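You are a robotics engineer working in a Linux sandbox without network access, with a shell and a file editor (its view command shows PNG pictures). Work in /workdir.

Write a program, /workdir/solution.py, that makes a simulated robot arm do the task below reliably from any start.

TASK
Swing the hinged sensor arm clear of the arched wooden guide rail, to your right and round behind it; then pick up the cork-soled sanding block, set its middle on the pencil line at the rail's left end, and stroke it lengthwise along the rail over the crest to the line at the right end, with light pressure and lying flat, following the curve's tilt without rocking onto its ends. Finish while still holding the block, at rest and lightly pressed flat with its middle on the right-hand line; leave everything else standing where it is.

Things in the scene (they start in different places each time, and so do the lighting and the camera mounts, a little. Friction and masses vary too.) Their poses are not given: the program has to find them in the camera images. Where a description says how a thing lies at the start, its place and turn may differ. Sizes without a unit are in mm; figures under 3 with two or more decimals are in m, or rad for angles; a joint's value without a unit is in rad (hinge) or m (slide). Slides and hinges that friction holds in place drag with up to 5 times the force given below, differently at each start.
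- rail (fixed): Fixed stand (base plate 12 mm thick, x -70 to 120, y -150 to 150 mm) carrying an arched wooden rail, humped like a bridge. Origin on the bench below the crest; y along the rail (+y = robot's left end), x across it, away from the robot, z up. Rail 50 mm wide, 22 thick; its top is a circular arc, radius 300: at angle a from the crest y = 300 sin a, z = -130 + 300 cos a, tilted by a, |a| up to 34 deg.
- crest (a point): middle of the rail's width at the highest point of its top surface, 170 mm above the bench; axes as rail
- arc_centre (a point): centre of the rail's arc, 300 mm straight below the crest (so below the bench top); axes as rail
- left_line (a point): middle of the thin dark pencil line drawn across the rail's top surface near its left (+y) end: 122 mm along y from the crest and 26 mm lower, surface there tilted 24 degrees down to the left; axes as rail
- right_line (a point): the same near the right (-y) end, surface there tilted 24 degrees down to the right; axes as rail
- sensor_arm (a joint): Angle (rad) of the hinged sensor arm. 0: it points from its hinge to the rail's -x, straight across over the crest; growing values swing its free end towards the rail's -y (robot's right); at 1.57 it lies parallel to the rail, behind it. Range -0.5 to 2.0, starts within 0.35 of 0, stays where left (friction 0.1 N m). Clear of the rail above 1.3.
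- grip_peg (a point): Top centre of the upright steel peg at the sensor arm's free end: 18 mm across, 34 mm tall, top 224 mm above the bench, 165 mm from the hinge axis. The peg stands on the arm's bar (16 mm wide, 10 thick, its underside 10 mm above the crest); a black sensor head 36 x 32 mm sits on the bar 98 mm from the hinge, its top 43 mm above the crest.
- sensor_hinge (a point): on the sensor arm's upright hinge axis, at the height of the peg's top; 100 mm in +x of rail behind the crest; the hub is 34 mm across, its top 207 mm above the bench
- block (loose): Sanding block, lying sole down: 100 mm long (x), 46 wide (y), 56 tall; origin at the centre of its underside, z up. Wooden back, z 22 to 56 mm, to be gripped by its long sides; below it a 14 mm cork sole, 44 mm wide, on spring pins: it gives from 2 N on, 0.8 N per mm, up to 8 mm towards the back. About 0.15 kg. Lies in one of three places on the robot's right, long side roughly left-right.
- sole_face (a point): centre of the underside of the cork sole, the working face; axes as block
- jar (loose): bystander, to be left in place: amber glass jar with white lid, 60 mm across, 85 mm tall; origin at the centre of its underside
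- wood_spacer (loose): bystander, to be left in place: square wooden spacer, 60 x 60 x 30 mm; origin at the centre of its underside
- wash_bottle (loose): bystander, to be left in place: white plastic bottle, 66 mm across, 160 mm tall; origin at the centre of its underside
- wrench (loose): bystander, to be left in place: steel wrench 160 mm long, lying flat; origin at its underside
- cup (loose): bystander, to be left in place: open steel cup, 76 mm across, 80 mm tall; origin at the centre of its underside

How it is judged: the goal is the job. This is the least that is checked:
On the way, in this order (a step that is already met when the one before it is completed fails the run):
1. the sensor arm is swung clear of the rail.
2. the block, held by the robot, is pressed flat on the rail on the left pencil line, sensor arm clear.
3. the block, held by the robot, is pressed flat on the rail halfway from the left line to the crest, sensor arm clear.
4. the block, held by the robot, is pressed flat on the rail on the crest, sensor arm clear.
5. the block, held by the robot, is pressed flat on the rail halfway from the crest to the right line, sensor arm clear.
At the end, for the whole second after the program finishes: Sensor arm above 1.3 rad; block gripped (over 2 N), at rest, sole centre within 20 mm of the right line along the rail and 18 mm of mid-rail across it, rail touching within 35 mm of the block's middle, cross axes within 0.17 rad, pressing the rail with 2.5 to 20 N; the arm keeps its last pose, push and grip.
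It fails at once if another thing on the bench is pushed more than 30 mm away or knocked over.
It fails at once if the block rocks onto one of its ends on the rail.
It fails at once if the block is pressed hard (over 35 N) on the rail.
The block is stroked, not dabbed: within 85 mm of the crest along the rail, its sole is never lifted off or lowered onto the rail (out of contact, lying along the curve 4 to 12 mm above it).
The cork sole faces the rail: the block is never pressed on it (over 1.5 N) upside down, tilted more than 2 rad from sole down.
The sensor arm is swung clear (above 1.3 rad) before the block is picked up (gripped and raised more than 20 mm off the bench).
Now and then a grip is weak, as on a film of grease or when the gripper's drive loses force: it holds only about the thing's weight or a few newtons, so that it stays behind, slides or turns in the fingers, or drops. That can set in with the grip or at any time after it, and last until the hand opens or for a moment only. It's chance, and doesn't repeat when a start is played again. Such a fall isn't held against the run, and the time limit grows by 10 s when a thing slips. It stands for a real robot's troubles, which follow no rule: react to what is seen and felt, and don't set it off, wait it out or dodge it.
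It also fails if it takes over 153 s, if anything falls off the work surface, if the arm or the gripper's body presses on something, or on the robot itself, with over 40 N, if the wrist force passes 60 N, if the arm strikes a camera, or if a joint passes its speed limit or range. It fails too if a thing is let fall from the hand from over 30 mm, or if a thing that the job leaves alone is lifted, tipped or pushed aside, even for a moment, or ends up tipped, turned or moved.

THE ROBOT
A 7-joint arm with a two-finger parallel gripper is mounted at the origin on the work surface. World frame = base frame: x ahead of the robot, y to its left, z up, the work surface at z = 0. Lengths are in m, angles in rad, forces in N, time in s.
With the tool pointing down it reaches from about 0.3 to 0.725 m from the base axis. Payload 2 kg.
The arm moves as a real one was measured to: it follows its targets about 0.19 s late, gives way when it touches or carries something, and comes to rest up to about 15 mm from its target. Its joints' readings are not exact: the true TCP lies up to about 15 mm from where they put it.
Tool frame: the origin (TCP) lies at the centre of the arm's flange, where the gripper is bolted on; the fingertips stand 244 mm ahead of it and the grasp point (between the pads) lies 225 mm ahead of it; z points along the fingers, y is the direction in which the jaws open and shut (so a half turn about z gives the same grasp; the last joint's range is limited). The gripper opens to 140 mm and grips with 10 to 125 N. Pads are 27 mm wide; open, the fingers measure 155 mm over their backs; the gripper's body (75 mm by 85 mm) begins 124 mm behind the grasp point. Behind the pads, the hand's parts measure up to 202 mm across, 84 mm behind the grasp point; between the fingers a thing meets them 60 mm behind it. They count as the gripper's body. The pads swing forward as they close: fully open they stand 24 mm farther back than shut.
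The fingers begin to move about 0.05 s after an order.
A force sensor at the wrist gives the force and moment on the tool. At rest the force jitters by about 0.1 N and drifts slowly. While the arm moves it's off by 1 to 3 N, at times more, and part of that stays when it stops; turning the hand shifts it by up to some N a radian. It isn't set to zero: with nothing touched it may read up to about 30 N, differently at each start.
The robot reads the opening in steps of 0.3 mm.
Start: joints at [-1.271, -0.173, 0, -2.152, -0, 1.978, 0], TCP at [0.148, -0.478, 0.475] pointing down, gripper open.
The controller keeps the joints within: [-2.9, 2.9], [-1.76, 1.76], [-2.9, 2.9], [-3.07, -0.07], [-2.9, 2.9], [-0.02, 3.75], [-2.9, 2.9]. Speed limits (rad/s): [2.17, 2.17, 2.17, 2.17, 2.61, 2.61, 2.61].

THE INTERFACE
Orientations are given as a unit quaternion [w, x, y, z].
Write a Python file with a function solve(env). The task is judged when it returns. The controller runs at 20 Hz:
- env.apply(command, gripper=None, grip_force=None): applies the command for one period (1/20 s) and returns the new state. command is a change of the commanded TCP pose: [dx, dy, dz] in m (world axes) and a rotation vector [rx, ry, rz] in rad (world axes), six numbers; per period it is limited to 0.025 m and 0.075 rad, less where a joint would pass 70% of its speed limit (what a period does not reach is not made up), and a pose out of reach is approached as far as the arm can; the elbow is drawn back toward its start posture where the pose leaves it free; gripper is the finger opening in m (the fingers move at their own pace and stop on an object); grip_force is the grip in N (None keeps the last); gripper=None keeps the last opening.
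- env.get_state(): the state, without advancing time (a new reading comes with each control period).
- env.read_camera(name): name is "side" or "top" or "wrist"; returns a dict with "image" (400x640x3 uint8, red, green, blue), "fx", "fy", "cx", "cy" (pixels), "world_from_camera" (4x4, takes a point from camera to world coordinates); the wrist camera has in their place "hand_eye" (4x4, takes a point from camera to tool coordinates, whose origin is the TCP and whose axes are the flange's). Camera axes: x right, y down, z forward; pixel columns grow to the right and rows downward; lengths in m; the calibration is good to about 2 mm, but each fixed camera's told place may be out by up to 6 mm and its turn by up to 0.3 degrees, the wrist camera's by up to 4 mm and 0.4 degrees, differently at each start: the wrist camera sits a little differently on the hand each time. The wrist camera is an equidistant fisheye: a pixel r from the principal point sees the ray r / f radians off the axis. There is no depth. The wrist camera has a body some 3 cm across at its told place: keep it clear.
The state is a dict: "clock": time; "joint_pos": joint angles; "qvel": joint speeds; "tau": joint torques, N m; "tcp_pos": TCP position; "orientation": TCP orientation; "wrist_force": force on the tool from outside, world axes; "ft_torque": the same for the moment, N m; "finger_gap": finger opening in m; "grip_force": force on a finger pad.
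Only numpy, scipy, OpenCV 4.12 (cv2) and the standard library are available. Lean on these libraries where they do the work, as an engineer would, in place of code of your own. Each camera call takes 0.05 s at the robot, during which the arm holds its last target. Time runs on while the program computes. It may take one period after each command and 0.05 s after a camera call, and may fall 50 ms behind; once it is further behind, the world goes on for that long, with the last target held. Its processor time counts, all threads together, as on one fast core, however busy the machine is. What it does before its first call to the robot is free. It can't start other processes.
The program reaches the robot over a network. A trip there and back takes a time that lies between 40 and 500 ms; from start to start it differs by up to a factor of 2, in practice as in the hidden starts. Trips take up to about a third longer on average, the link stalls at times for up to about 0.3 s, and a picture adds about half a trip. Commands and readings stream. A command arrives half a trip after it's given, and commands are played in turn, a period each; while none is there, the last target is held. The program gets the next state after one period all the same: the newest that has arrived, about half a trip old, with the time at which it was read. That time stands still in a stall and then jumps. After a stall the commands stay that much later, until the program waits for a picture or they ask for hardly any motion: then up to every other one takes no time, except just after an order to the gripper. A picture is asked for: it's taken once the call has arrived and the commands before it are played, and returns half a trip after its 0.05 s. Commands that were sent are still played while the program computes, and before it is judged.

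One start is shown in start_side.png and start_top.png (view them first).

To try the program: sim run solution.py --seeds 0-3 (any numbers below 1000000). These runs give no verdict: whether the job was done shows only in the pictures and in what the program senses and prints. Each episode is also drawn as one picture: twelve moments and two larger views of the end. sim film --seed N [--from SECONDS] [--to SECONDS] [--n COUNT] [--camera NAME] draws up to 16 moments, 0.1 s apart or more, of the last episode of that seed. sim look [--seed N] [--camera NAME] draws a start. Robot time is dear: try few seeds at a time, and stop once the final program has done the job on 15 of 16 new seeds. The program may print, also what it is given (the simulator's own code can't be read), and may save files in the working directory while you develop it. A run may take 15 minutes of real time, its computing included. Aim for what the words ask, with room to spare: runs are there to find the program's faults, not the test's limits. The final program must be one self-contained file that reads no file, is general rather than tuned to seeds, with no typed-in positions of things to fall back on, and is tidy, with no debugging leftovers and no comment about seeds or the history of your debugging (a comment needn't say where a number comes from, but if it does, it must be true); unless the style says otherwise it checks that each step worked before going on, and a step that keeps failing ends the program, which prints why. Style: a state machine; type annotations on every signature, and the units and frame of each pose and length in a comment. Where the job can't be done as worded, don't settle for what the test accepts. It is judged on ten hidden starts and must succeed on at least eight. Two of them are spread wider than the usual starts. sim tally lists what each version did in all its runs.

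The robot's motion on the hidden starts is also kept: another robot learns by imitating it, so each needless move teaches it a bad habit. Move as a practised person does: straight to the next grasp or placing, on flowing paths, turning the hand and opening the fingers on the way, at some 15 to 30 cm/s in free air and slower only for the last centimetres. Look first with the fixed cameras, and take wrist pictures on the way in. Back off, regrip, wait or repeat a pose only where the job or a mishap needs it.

View /workdir/start_side.png

View /workdir/start_top.png

```bash
cd /workdir; ls -la; sim --help; sim run --help; sim look --help; sim film --help; nproc; python3 -V
```

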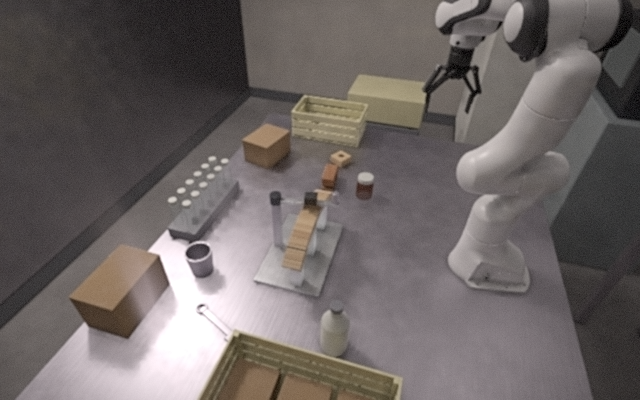

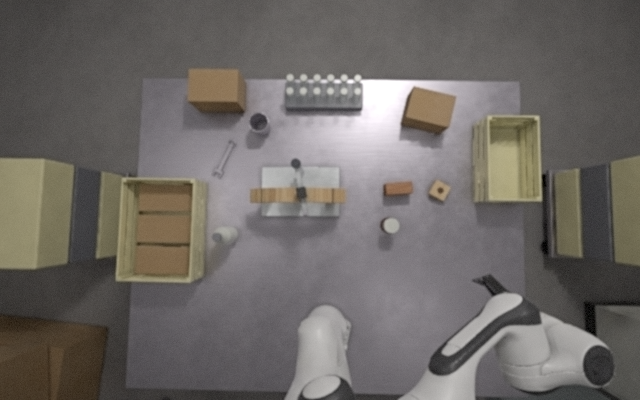

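```text
total 684
drwxr-xr-x  3 agent agent   4096 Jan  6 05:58 .
drwxr-xr-x 23 root  root    4096 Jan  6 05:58 ..
drwxr-xr-x  2 agent agent   4096 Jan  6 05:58 pics
-rw-r--r--  1 agent agent 360874 Jan  1  1970 start_side.png
-rw-r--r--  1 agent agent 321272 Jan  1  1970 start_top.png
usage: sim [-h] {run,look,film,tally} ...

positional arguments:
  {run,look,film,tally}

options:
  -h, --help            show this help message and exit
usage: sim run [-h] [--seeds SEEDS] [--film] program

positional arguments:
  program

options:
  -h, --help     show this help message and exit
  --seeds SEEDS
  --film
usage: sim look [-h] [--seed SEED] [--camera CAMERA]

options:
  -h, --help       show this help message and exit
  --seed SEED
  --camera CAMERA
usage: sim film [-h] [--seed SEED] [--from START] [--to STOP] [--n N]
                [--camera CAMERA]

options:
  -h, --help       show this help message and exit
  --seed SEED
  --from START
  --to STOP
  --n N
  --camera CAMERA
4
Python 3.13.15
```

```bash
cd /workdir; sim look --seed 1; sim look --seed 1 --camera wrist; sim look --seed 2 --camera top; ls -la . pics; sim tally; python3 -c "import cv2,scipy,numpy;print(cv2.__version__,scipy.__version__,numpy.__version__)"; pip list 2>/dev/null
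```

```text
picture: /workdir/pics/look_1.png
picture: /workdir/pics/look_2.png
picture: /workdir/pics/look_3.png
.:
total 684
drwxr-xr-x  3 agent agent   4096 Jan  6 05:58 .
drwxr-xr-x 23 root  root    4096 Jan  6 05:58 ..
drwxr-xr-x  2 agent agent   4096 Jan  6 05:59 pics
-rw-r--r--  1 agent agent 360874 Jan  1  1970 start_side.png
-rw-r--r--  1 agent agent 321272 Jan  1  1970 start_top.png

pics:
total 988
drwxr-xr-x 2 agent agent   4096 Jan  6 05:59 .
drwxr-xr-x 3 agent agent   4096 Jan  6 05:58 ..
-rw-r--r-- 1 agent agent 358943 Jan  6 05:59 look_1.png
-rw-r--r-- 1 agent agent 314114 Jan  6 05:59 look_2.png
-rw-r--r-- 1 agent agent 323702 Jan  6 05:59 look_3.png
no runs yet
4.12.0 1.16.1 2.3.5
```

View /workdir/pics/look_1.png

View /workdir/pics/look_2.png

View /workdir/pics/look_3.png

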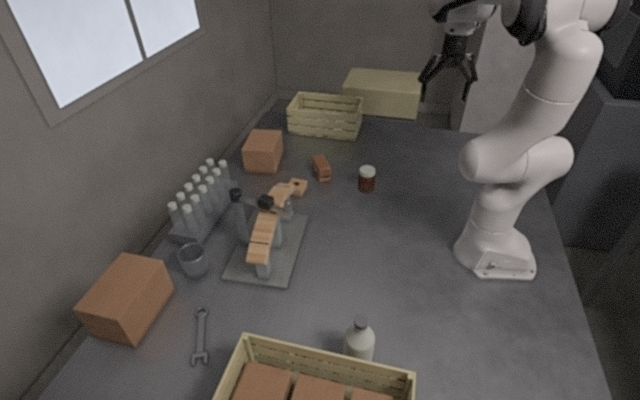

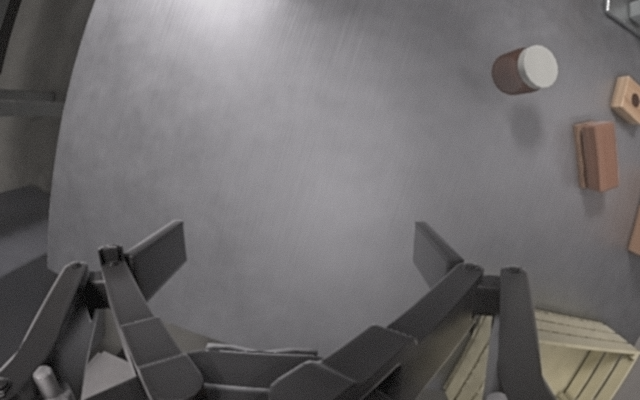

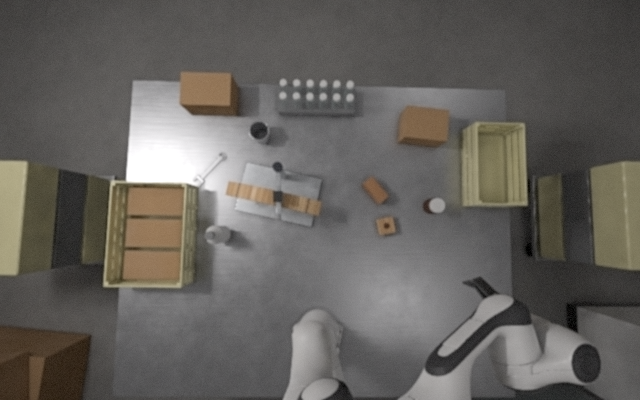

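```bash
mkdir -p /workdir/dev/data; cd /workdir; cat > dev/grab.py <<'E'
import pickle, time, os, numpy as np
def solve(env):
    d={'s':env.get_state()}
    for n in ('top','side','wrist'):
        d[n]=env.read_camera(n)
    d['s2']=env.get_state()
    k=int(d['top']['image'].astype(np.int64).sum())
    pickle.dump(d,open(f'/workdir/dev/data/g_{k}.pkl','wb'))
    print('id',k, d['s']['clock'], d['s2']['clock'])
E
time sim run dev/grab.py --seeds 0-11; ls dev/data pics
```

```text
seed 0: ran (3.32 s)
  peaks (forces smoothed over 0.04 s; joint_speed as a share of its limit): {'wrist_N': 0.06, 'joint_speed': 0.0}
  printed:
    id 86963328 0.0 1.8083
seed 1: ran (3.52 s)
  peaks (forces smoothed over 0.04 s; joint_speed as a share of its limit): {'wrist_N': 0.06, 'joint_speed': 0.0}
  printed:
    id 82466285 0.0 1.9917
seed 2: ran (3.75 s)
  peaks (forces smoothed over 0.04 s; joint_speed as a share of its limit): {'wrist_N': 0.06, 'joint_speed': 0.0}
  printed:
    id 74639671 0.0 2.2
seed 3: ran (3.23 s)
  peaks (forces smoothed over 0.04 s; joint_speed as a share of its limit): {'wrist_N': 0.06, 'joint_speed': 0.0}
  printed:
    id 86322937 0.0 1.7333
seed 4: ran (3.63 s)
  peaks (forces smoothed over 0.04 s; joint_speed as a share of its limit): {'wrist_N': 0.06, 'joint_speed': 0.0}
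  printed:
    id 91014566 0.0 2.1
seed 5: ran (3.21 s)
  peaks (forces smoothed over 0.04 s; joint_speed as a share of its limit): {'wrist_N': 0.06, 'joint_speed': 0.0}
  printed:
    id 77698792 0.0 1.7167
seed 6: ran (3.21 s)
  peaks (forces smoothed over 0.04 s; joint_speed as a share of its limit): {'wrist_N': 0.06, 'joint_speed': 0.0}
  printed:
    id 82656427 0.0 1.7167
seed 7: ran (3.12 s)
  peaks (forces smoothed over 0.04 s; joint_speed as a share of its limit): {'wrist_N': 0.06, 'joint_speed': 0.0}
  printed:
    id 90943685 0.0 1.625
seed 8: ran (3.83 s)
  peaks (forces smoothed over 0.04 s; joint_speed as a share of its limit): {'wrist_N': 0.06, 'joint_speed': 0.0}
  printed:
    id 75350099 0.0 2.2
seed 9: ran (3.45 s)
  peaks (forces smoothed over 0.04 s; joint_speed as a share of its limit): {'wrist_N': 0.06, 'joint_speed': 0.0}
  printed:
    id 85840030 0.0 1.925
seed 10: ran (3.21 s)
  peaks (forces smoothed over 0.04 s; joint_speed as a share of its limit): {'wrist_N': 0.06, 'joint_speed': 0.0}
  printed:
    id 78092692 0.0 1.7167
seed 11: ran (2.88 s)
  peaks (forces smoothed over 0.04 s; joint_speed as a share of its limit): {'wrist_N': 0.06, 'joint_speed': 0.0}
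  printed:
    id 80629478 0.0 1.4333
12 run
dev/data:
g_74639671.pkl
g_75350099.pkl
g_77698792.pkl
g_78092692.pkl
g_80629478.pkl
g_82466285.pkl
g_82656427.pkl
g_85840030.pkl
g_86322937.pkl
g_86963328.pkl
g_90943685.pkl
g_91014566.pkl

pics:
look_1.png
look_2.png
look_3.png

real	0m48.118s
user	0m0.061s
sys	0m0.029s
```

```bash
cd /workdir/dev; i=0; for k in 86963328 82466285 74639671 86322937 91014566 77698792 82656427 90943685 75350099 85840030 78092692 80629478; do mv data/g_$k.pkl data/s$i.pkl; i=$((i+1)); done
cat > v.py <<'E'
import pickle,numpy as np,cv2
np.set_printoptions(precision=4,suppress=True,linewidth=150)
T=[];S=[]
for i in range(12):
    d=pickle.load(open(f'data/s{i}.pkl','rb'))
    if i<3:
        print(d['s'])
        for n in ('top','side','wrist'): print(n,{k:v for k,v in d[n].items() if k!='image'})
    T.append(cv2.resize(d['top']['image'][100:270,190:490],None,fx=2,fy=2,interpolation=cv2.INTER_CUBIC))
    S.append(cv2.resize(d['side']['image'][130:310,180:420],None,fx=2,fy=2,interpolation=cv2.INTER_CUBIC))
cv2.imwrite('t.png',np.vstack([np.hstack(T[i:i+3]) for i in range(0,12,3)])[...,::-1])
cv2.imwrite('s.png',np.vstack([np.hstack(S[i:i+4]) for i in range(0,12,4)])[...,::-1])
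E
python3 v.py
```

View /workdir/dev/t.png

View /workdir/dev/s.png

```text
{'clock': 0.0, 'joint_pos': array([-1.271 , -0.1742,  0.0002, -2.151 , -0.    ,  1.9786,  0.    ]), 'qvel': array([-0.0023, -0.001 , -0.002 , -0.0001,  0.0011,  0.0038,  0.0002]), 'tau': array([ -0.0496, -25.2001,  -0.2183,  23.6717,   0.6521,   2.4754,  -0.0348]), 'tcp_pos': array([ 0.1478, -0.4777,  0.4759]), 'orientation': array([ 0.0006,  0.8048, -0.5935,  0.0007]), 'wrist_force': array([  7.2818,  13.9714, -23.4005]), 'ft_torque': array([ 0.4527, -0.0147,  0.1303]), 'grip_force': 0.0, 'finger_gap': 0.139988}
top {'fx': 320.1690539870188, 'fy': 320.1690539870188, 'cx': 322.5105155618138, 'cy': 197.3384318917542, 'world_from_camera': array([[-0.0074, -0.9968,  0.0792,  0.4016],
       [-1.    ,  0.0072, -0.0027, -0.0069],
       [ 0.0021, -0.0792, -0.9969,  1.2199],
       [ 0.    ,  0.    ,  0.    ,  1.    ]])}
side {'fx': 376.24475560238125, 'fy': 376.24475560238125, 'cx': 316.426556890347, 'cy': 208.41557284492131, 'world_from_camera': array([[-0.9595, -0.1924,  0.2056,  0.2572],
       [-0.2811,  0.6149, -0.7368,  0.8348],
       [ 0.0153, -0.7648, -0.6441,  0.8168],
       [ 0.    ,  0.    ,  0.    ,  1.    ]])}
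wrist {'fx': 354.6113043975585, 'fy': 354.6113043975585, 'cx': 326.1839405931215, 'cy': 197.28420761072363, 'hand_eye': array([[-0.0015,  0.9799,  0.1993, -0.0664],
       [-1.    , -0.0014, -0.0006, -0.0145],
       [-0.0003, -0.1993,  0.9799,  0.0205],
       [ 0.    ,  0.    ,  0.    ,  1.    ]])}
{'clock': 0.0, 'joint_pos': array([-1.271 , -0.1742,  0.0002, -2.151 ,  0.    ,  1.9786, -0.    ]), 'qvel': array([-0.002 , -0.0002,  0.0023,  0.0019,  0.0014,  0.0021,  0.0008]), 'tau': array([ -0.0464, -25.1758,  -0.2066,  23.7007,   0.6737,   2.4847,  -0.0351]), 'tcp_pos': array([ 0.1478, -0.4777,  0.4759]), 'orientation': array([ 0.0006,  0.8048, -0.5935,  0.0007]), 'wrist_force': array([  2.0739, -13.3365,  -6.0346]), 'ft_torque': array([ 0.0312, -0.0168,  0.0323]), 'grip_force': 0.0, 'finger_gap': 0.139988}
top {'fx': 320.1690539870188, 'fy': 320.1690539870188, 'cx': 322.5105155618138, 'cy': 197.3384318917542, 'world_from_camera': array([[-0.0201, -0.9958,  0.0889,  0.3841],
       [-0.9998,  0.0203,  0.0007,  0.0037],
       [-0.0025, -0.0889, -0.996 ,  1.2409],
       [ 0.    ,  0.    ,  0.    ,  1.    ]])}
side {'fx': 376.24475560238125, 'fy': 376.24475560238125, 'cx': 316.426556890347, 'cy': 208.41557284492131, 'world_from_camera': array([[-0.9679, -0.1508,  0.2011,  0.2568],
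       [-0.2509,  0.6322, -0.733 ,  0.8492],
       [-0.0166, -0.76  , -0.6498,  0.8312],
       [ 0.    ,  0.    ,  0.    ,  1.    ]])}
wrist {'fx': 354.6113043975585, 'fy': 354.6113043975585, 'cx': 326.1839405931215, 'cy': 197.28420761072363, 'hand_eye': array([[-0.0015,  0.9799,  0.1993, -0.0664],
       [-1.    , -0.0014, -0.0006, -0.0145],
       [-0.0003, -0.1993,  0.9799,  0.0205],
       [ 0.    ,  0.    ,  0.    ,  1.    ]])}
{'clock': 0.0, 'joint_pos': array([-1.271 , -0.1742,  0.0002, -2.151 , -0.    ,  1.9786,  0.    ]), 'qvel': array([ 0.0013,  0.0007,  0.0012, -0.0017,  0.0011,  0.0009,  0.0001]), 'tau': array([ -0.0501, -25.1981,  -0.243 ,  23.6715,   0.6587,   2.477 ,  -0.0611]), 'tcp_pos': array([ 0.1478, -0.4777,  0.4759]), 'orientation': array([ 0.0006,  0.8048, -0.5935,  0.0007]), 'wrist_force': array([ -0.5447,  -5.0679, -20.0863]), 'ft_torque': array([ 0.1069, -0.3028,  0.0723]), 'grip_force': 0.0, 'finger_gap': 0.139988}
top {'fx': 320.1690539870188, 'fy': 320.1690539870188, 'cx': 322.5105155618138, 'cy': 197.3384318917542, 'world_from_camera': array([[ 0.0146, -0.9963,  0.0844,  0.3955],
       [-0.9996, -0.0167, -0.0246,  0.0206],
       [ 0.0259, -0.084 , -0.9961,  1.2462],
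       [ 0.    ,  0.    ,  0.    ,  1.    ]])}
side {'fx': 376.24475560238125, 'fy': 376.24475560238125, 'cx': 316.426556890347, 'cy': 208.41557284492131, 'world_from_camera': array([[-0.9588, -0.1861,  0.2144,  0.253 ],
       [-0.2839,  0.6233, -0.7286,  0.8531],
       [ 0.0019, -0.7595, -0.6505,  0.8529],
       [ 0.    ,  0.    ,  0.    ,  1.    ]])}
wrist {'fx': 354.6113043975585, 'fy': 354.6113043975585, 'cx': 326.1839405931215, 'cy': 197.28420761072363, 'hand_eye': array([[-0.0015,  0.9799,  0.1993, -0.0664],
       [-1.    , -0.0014, -0.0006, -0.0145],
       [-0.0003, -0.1993,  0.9799,  0.0205],
       [ 0.    ,  0.    ,  0.    ,  1.    ]])}
```

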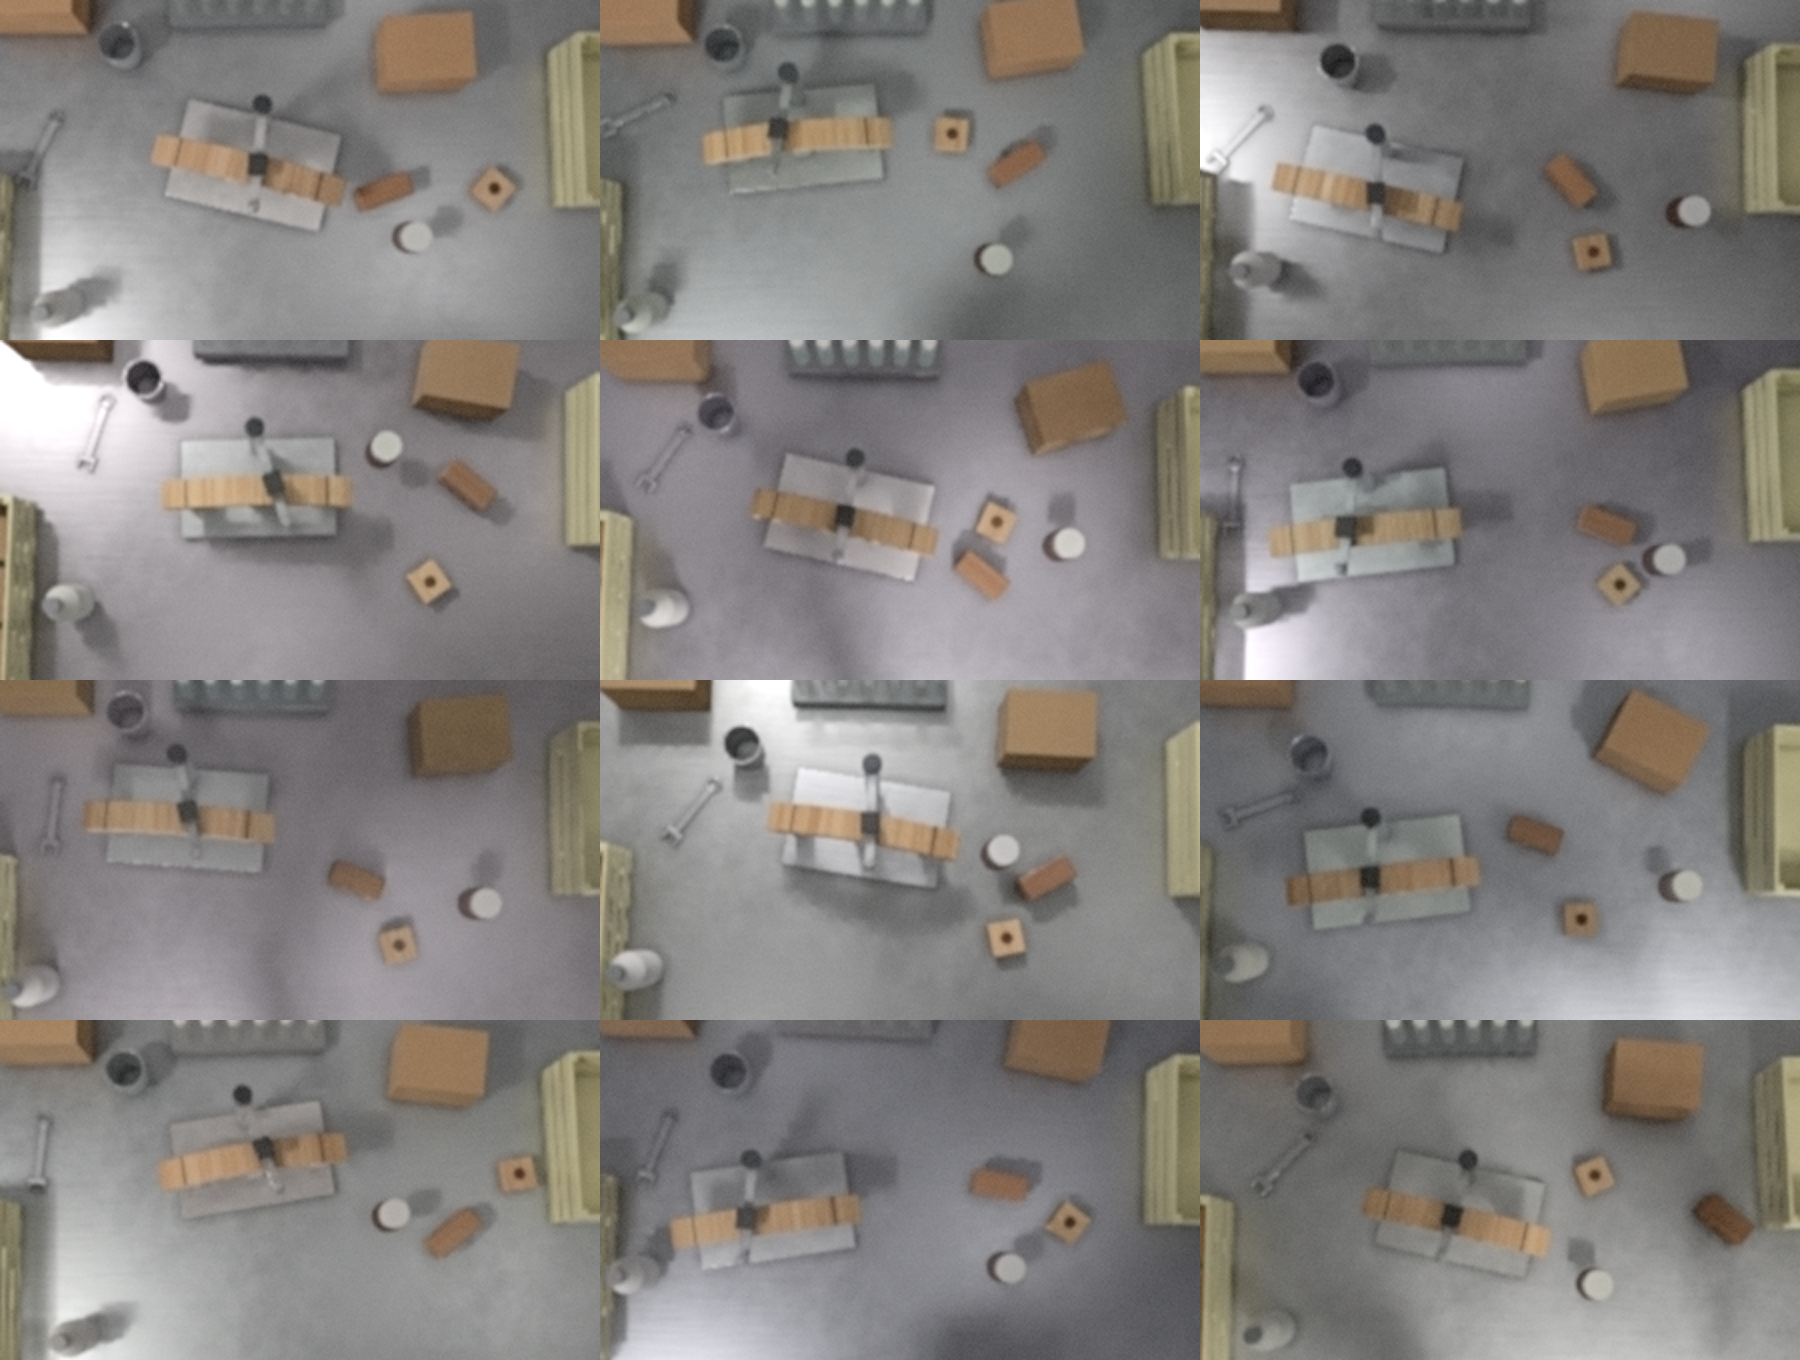

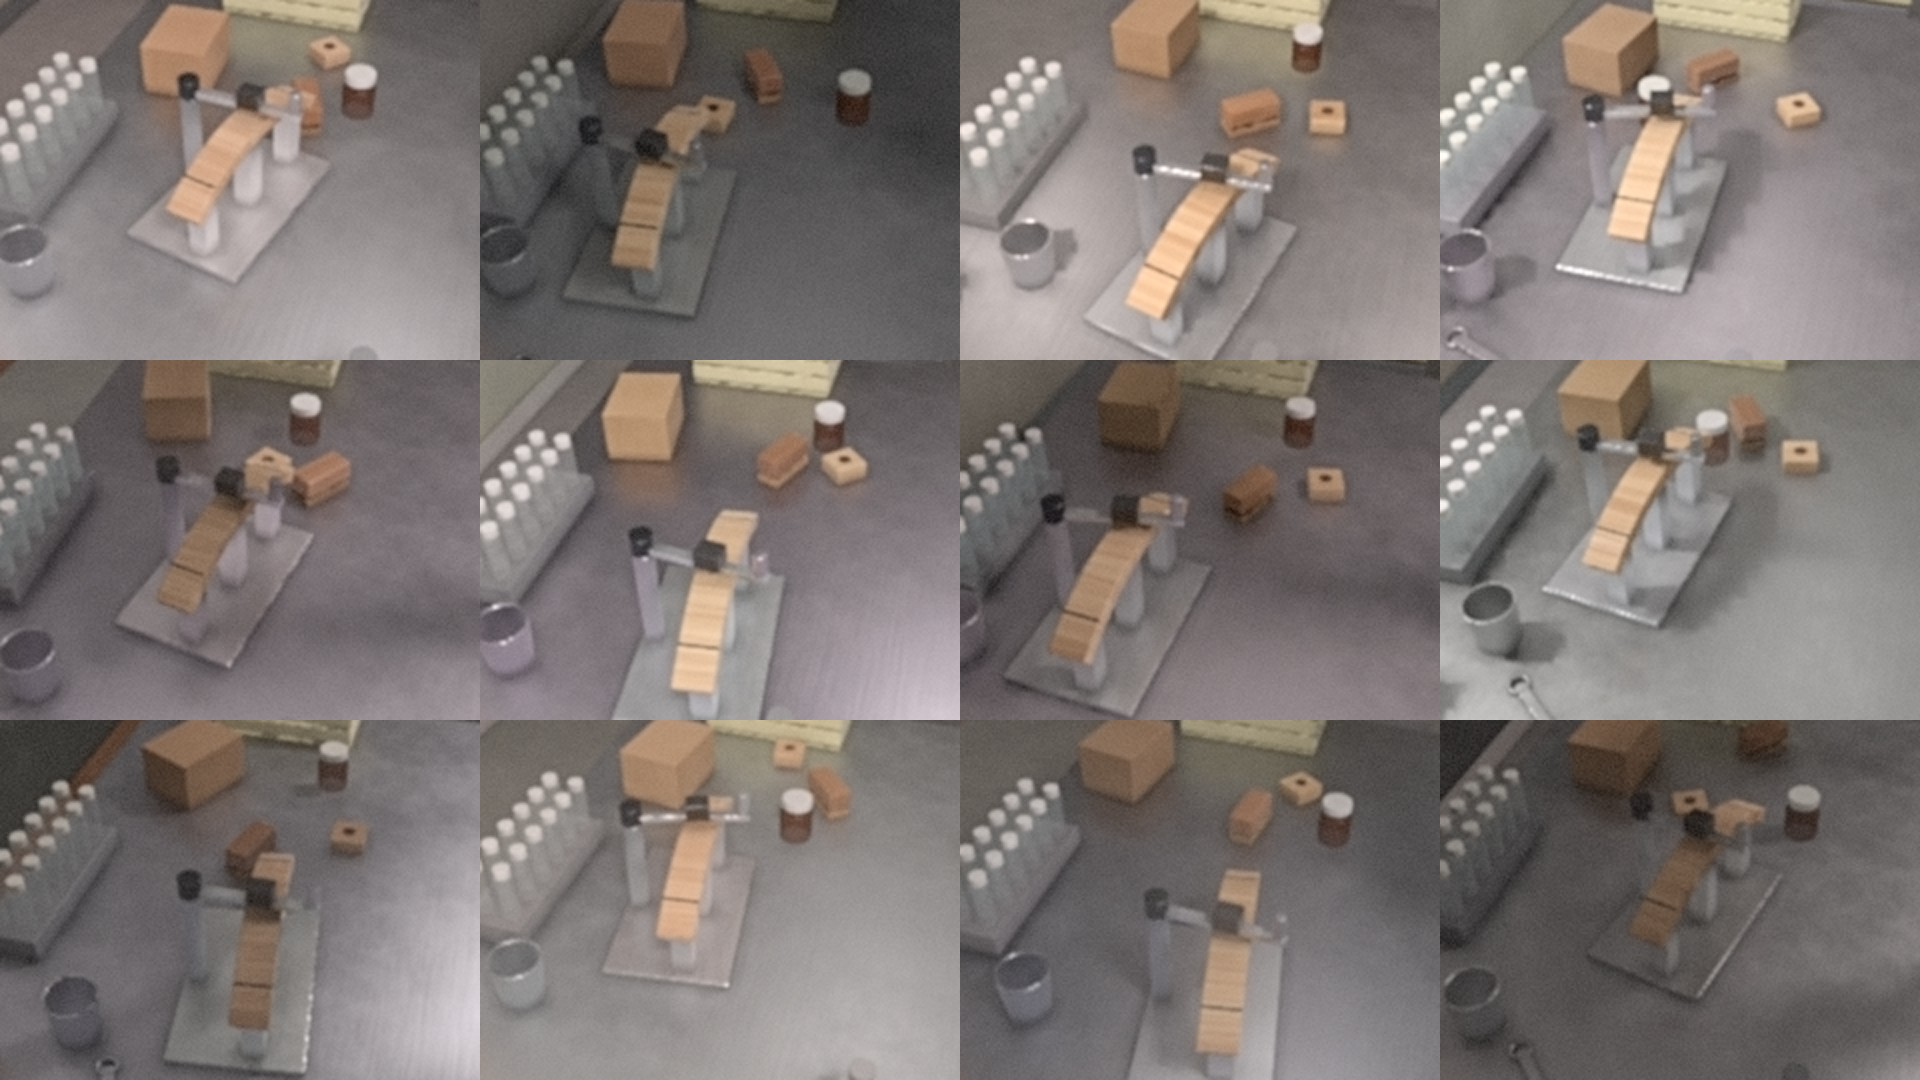

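```bash
cd /workdir/dev; cat > vis.py <<'E'
import math
from dataclasses import dataclass
import cv2
import numpy as np
from scipy.ndimage import map_coordinates, gaussian_filter1d
from scipy.optimize import least_squares
from scipy.spatial.transform import Rotation
Array = np.ndarray
ARC_RADIUS=0.3; ARC_CENTRE_Z=-0.13; RAIL_END=math.radians(34); LINE=math.radians(24)

def pose(xyz=(0,0,0), rotvec=(0,0,0)):
    T=np.eye(4); T[:3,:3]=cv2.Rodrigues(np.asarray(rotvec,float))[0]; T[:3,3]=xyz; return T
def place(T,p): return np.asarray(p)@T[:3,:3].T+T[:3,3]
def yaw_of(T): return math.atan2(T[1,0],T[0,0])

class View:
    def __init__(s, shot, tcp=None):
        s.rgb=shot['image'].astype(np.float32)
        s.f=np.array([shot['fx'],shot['fy']]); s.c=np.array([shot['cx'],shot['cy']])
        s.fisheye='hand_eye' in shot
        s.T=tcp@shot['hand_eye'] if s.fisheye else np.asarray(shot['world_from_camera'])
        sm=cv2.GaussianBlur(s.rgb,(0,0),0.8)
        r,g,b=cv2.split(sm)
        s.grey=(r+g+b)/3
        s.warm=r-b
        s.wood=np.minimum(r-b,2.5*(r-g))/(r+g+b+20)
    def project(s,p):
        q=(p-s.T[:3,3])@s.T[:3,:3]
        if s.fisheye:
            r=np.maximum(np.hypot(q[...,0],q[...,1]),1e-9)
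            k=np.arctan2(r,q[...,2])/r
        else: k=1/q[...,2]
        return q[...,:2]*k[...,None]*s.f+s.c
    def sample(s,img,uv):
        return map_coordinates(img,[uv[...,1],uv[...,0]],order=1,cval=np.nan)

@dataclass
class Edges:
    p: Array; t: Array; n1: Array; n2: Array

def rail_edges():
    rows=[]
    X=np.array([1.,0,0])
    for a in np.linspace(-RAIL_END+.02,RAIL_END-.02,44):
        n=np.array([0,math.sin(a),math.cos(a)]); t=np.cross(n,X)
        for sx in(-1,1):
            for r,sn in((ARC_RADIUS,1),(ARC_RADIUS-.022,-1)):
                rows.append((sx*.025*X+r*n+[0,0,ARC_CENTRE_Z],t,sx*X,sn*n))
    for sa in(-1,1):
        a=sa*RAIL_END
        n=np.array([0,math.sin(a),math.cos(a)]); t=np.cross(n,X)
        for x in np.linspace(-.02,.02,9):
            for r,sn in((ARC_RADIUS,1),(ARC_RADIUS-.022,-1)):
                rows.append((x*X+r*n+[0,0,ARC_CENTRE_Z],X,sa*t,sn*n))
    return Edges(*np.array(rows).transpose(1,0,2))
def box_edges(lo,hi,step=.006):
    rows=[];I=np.eye(3);b=np.array([lo,hi],float)
    for i in range(3):
        j,k=(i+1)%3,(i+2)%3
        for u in np.linspace(b[0,i]+.004,b[1,i]-.004,max(2,int((b[1,i]-b[0,i])/step))):
            for sj in(0,1):
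                for sk in(0,1):
                    rows.append((u*I[i]+b[sj,j]*I[j]+b[sk,k]*I[k],I[i],(2*sj-1)*I[j],(2*sk-1)*I[k]))
    return Edges(*np.array(rows).transpose(1,0,2))
RAIL=rail_edges(); BLOCK=box_edges((-.05,-.023,0),(.05,.023,.056))

def outline(view,E,T):
    eye=place(np.linalg.inv(T),view.T[:3,3])
    d=eye-E.p
    keep=(np.sum(d*E.n1,1)>0)!=(np.sum(d*E.n2,1)>0)
    p=E.p[keep]
    uv=view.project(place(T,p))
    t=view.project(place(T,p+1e-3*E.t[keep]))-uv
    o=view.project(place(T,p+1e-3*(E.n1+E.n2)[keep]))-uv
    n=np.stack([t[:,1],-t[:,0]],1); n/=np.linalg.norm(n,axis=1)[:,None]+1e-12
    n*=np.sign(np.sum(n*o,1))[:,None]
    return p,uv,n

def fit(view,E,T0,slack,reaches,img=None,dbg=None):
    img=view.warm if img is None else img
    slack=np.asarray(slack,float); x=np.zeros(6)
    def moved(x):
        T=T0.copy(); d=x*slack
        T[:3,:3]=cv2.Rodrigues(d[3:])[0]@T0[:3,:3]; T[:3,3]+=d[:3]; return T
    for reach in reaches:
        p,uv,n=outline(view,E,moved(x))
        s=np.arange(-reach-2,reach+2.01,.5)
        prof=view.sample(img,uv[:,None]+s[None,:,None]*n[:,None])
        fall=-gaussian_filter1d(prof,1.5,axis=1,order=1)
        ok=np.isfinite(fall).all(1); fall=np.nan_to_num(fall)
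        k=np.argmax(fall[:,4:-4],1)+4; i=np.arange(len(k))
        a,b,c=fall[i,k-1],fall[i,k],fall[i,k+1]
        ok&=(b>a)&(b>=c)&(b>max(1.0,0.35*np.percentile(b,75)))
        off=s[k]+.25*(a-c)/np.minimum(a-2*b+c,-1e-6)
        tgt=uv+off[:,None]*n
        def res(x): return np.r_[np.sum((view.project(place(moved(x),p[ok]))-tgt[ok])*n[ok],1),x]
        r=least_squares(res,x,loss='cauchy' if reach<5 else 'soft_l1',f_scale=max(.7,reach/6),max_nfev=10,xtol=1e-3,ftol=1e-3)
        x=r.x
    e=r.fun[:-6]
    if dbg is not None: dbg.update(tgt=tgt[ok],uv=view.project(place(moved(x),p)),e=e)
    return moved(x),float(np.sum(np.abs(e)<1.5))/len(p)

def plan_view(view,img,z,lo,hi,cell):
    gx,gy=np.meshgrid(np.arange(lo[0],hi[0],cell),np.arange(lo[1],hi[1],cell))
    P=np.stack([gx,gy,np.full_like(gx,z)],-1)
    uv=view.project(P).astype(np.float32)
    return cv2.remap(img,uv[...,0],uv[...,1],cv2.INTER_LINEAR),P

def find_bar(view,z,length,width,yaws,lo,hi,cell,count=1):
    m,P=plan_view(view,np.clip(view.wood/.13,0,1),z,lo,hi,cell)
    h=int((length/2+.03)/cell)
    u,v=np.meshgrid(np.arange(-h,h+1)*cell,np.arange(-h,h+1)*cell)
    best=np.full(m.shape,-9.,np.float32); arg=np.zeros(m.shape)
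    for y in yaws:
        d=np.maximum(abs(u*math.cos(y)+v*math.sin(y))-length/2,abs(v*math.cos(y)-u*math.sin(y))-width/2)
        inn=d<0; ring=(d>.004)&(d<.022)
        sc=cv2.filter2D(m,-1,(inn/inn.sum()-ring/ring.sum()).astype(np.float32))
        arg[sc>best]=y; best=np.maximum(best,sc)
    out=[]
    for _ in range(count):
        k=np.unravel_index(np.argmax(best),best.shape)
        out.append((P[k][:2],arg[k],float(best[k])))
        best[np.linalg.norm(P-P[k],axis=-1)<.06]=-9
    return out

def arm_angle(view,rail,angles):
    u,v=np.meshgrid(np.linspace(-1,1,7),np.linspace(-1,1,7))
    u=u.ravel()*.015+.098; v=v.ravel()*.013
    c,s=np.cos(angles)[:,None],np.sin(angles)[:,None]
    sc=0
    for z in (.213,.195):
        P=np.stack([.1-u*c+v*s,-u*s-v*c,np.full((len(angles),len(u)),z)],-1)
        sc=sc+view.sample(view.rgb[...,0],view.project(place(rail,P))).mean(1)/2
    k=np.nanargmin(sc)
    return angles[k],sc[k]/np.nanmedian(sc)
def draw(view,dbgs,box=None,k=4):
    im=view.rgb.astype(np.uint8)[...,::-1]
    im=cv2.resize(im,None,fx=k,fy=k,interpolation=cv2.INTER_CUBIC)
    for d in dbgs:
        for key,col in(('tgt',(0,0,255)),('uv',(0,255,0))):
            for q in d.get(key,[]): cv2.circle(im,tuple(int(round(w)) for w in (q+.5)*k-.5),1,col,-1)
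    if box: im=im[box[1]*k:box[3]*k,box[0]*k:box[2]*k]
    return im
E
cat > t1.py <<'E'
from vis import *
import pickle,time
cv2.setNumThreads(1)
np.set_printoptions(precision=4,suppress=True,linewidth=150)
ims=[]
for i in range(12):
    d=pickle.load(open(f'data/s{i}.pkl','rb'))
    t=time.time()
    v=View(d['top'])
    (xy,y,sc),=find_bar(v,.15,.33,.05,np.arange(-.6,.61,.06)+np.pi/2,(.25,-.4),(.8,.4),.006)
    a={};b={}
    R,q=fit(v,RAIL,pose((*xy,0),(0,0,y-np.pi/2)),(.02,.02,0,0,0,.1),(4,2),dbg=a)
    c=find_bar(v,.04,.105,.048,np.arange(0,np.pi,np.pi/18),(.2,-.65),(.8,-.05),.005,3)
    B,qb=fit(v,BLOCK,pose((*c[0][0],0),(0,0,c[0][1])),(.02,.02,0,0,0,.2),(3,2),dbg=b)
    th,dk=arm_angle(v,R,np.arange(-.5,2,.01))
    t=time.time()-t
    v2=View(d['side']);R2,q2=fit(v2,RAIL,R,(.02,.02,0,0,0,.1),(6,3,2))
    print(i,'rail',R[:2,3],round(yaw_of(R),3),round(sc,2),round(q,2),'side',(R2-R)[:2,3],round(yaw_of(R2)-yaw_of(R),3),round(q2,2),'blk',B[:2,3],round(yaw_of(B),2),[round(k[2],2) for k in c],round(qb,2),'arm',round(th,2),round(dk,2),round(t,3))
    ims.append(draw(v,[a,b],(230,130,480,250),3))
cv2.imwrite('t.png',np.vstack([np.hstack(ims[i:i+2]) for i in range(0,8,2)]))
E
python3 t1.py
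```

View /workdir/dev/t.png

```text
0 rail [0.5328 0.0205] -0.244 0.72 0.93 side [-0.0099  0.0033] -0.01 0.72 blk [ 0.5022 -0.2299] 1.9 [0.79, 0.62, 0.53] 0.91 arm 0.19 0.57 0.208
1 rail [0.5855 0.1238] 0.07 0.79 0.95 side [ 0.0024 -0.0089] -0.004 0.8 blk [ 0.5473 -0.2837] 2.11 [0.84, 0.56, 0.44] 1.0 arm -0.22 0.66 0.133
2 rail [0.4857 0.1659] -0.205 0.74 0.94 side [0.0019 0.0057] -0.005 0.78 blk [ 0.5315 -0.2093] 0.68 [0.79, 0.57, 0.41] 1.0 arm 0.26 0.56 0.127
3 rail [0.5444 0.0332] 0.044 0.72 0.95 side [0.0018 0.0013] -0.001 0.75 blk [ 0.5768 -0.3641] 0.86 [0.76, 0.66, 0.51] 0.64 arm 0.32 0.55 0.168
4 rail [0.5124 0.0481] -0.214 0.72 0.94 side [0.0027 0.0034] 0.004 0.64 blk [ 0.4242 -0.2109] 0.97 [0.81, 0.68, 0.5] 0.94 arm 0.05 0.46 0.15
5 rail [0.4851 0.1689] 0.094 0.68 0.93 side [0.0011 0.0007] 0.01 0.92 blk [ 0.499  -0.2734] 1.27 [0.82, 0.46, 0.46] 0.94 arm -0.17 0.59 0.152
6 rail [0.5833 0.1412] -0.058 0.68 0.95 side [0.0034 0.0028] -0.01 0.76 blk [ 0.4895 -0.1844] 1.27 [0.74, 0.45, 0.4] 0.94 arm 0.28 0.61 0.169
7 rail [0.5607 0.0202] -0.135 0.75 0.95 side [0.0046 0.0035] -0.011 0.77 blk [ 0.4944 -0.3187] 2.04 [0.8, 0.67, 0.51] 0.89 arm 0.14 0.51 0.201
8 rail [0.4722 0.1283] 0.141 0.79 0.93 side [-0.003  -0.0054] 0.003 0.87 blk [ 0.5708 -0.148 ] 1.27 [0.82, 0.51, 0.46] 0.86 arm -0.13 0.44 0.161
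9 rail [0.5919 0.0183] 0.136 0.69 0.93 side [-0.0065  0.0103] 0.015 0.73 blk [ 0.4596 -0.3561] 2.14 [0.82, 0.63, 0.56] 0.92 arm 0.23 0.56 0.142
10 rail [0.4521 0.1638] 0.165 0.75 0.94 side [-0.0021  0.0073] 0.001 0.9 blk [ 0.5336 -0.2683] 1.52 [0.85, 0.54, 0.49] 0.94 arm -0.17 0.7 0.167
11 rail [0.4728 0.0281] -0.234 0.76 0.92 side [ 0.0126 -0.0028] -0.001 0.8 blk [ 0.4787 -0.4818] 0.95 [0.73, 0.6, 0.53] 0.77 arm -0.06 0.39 0.164
```

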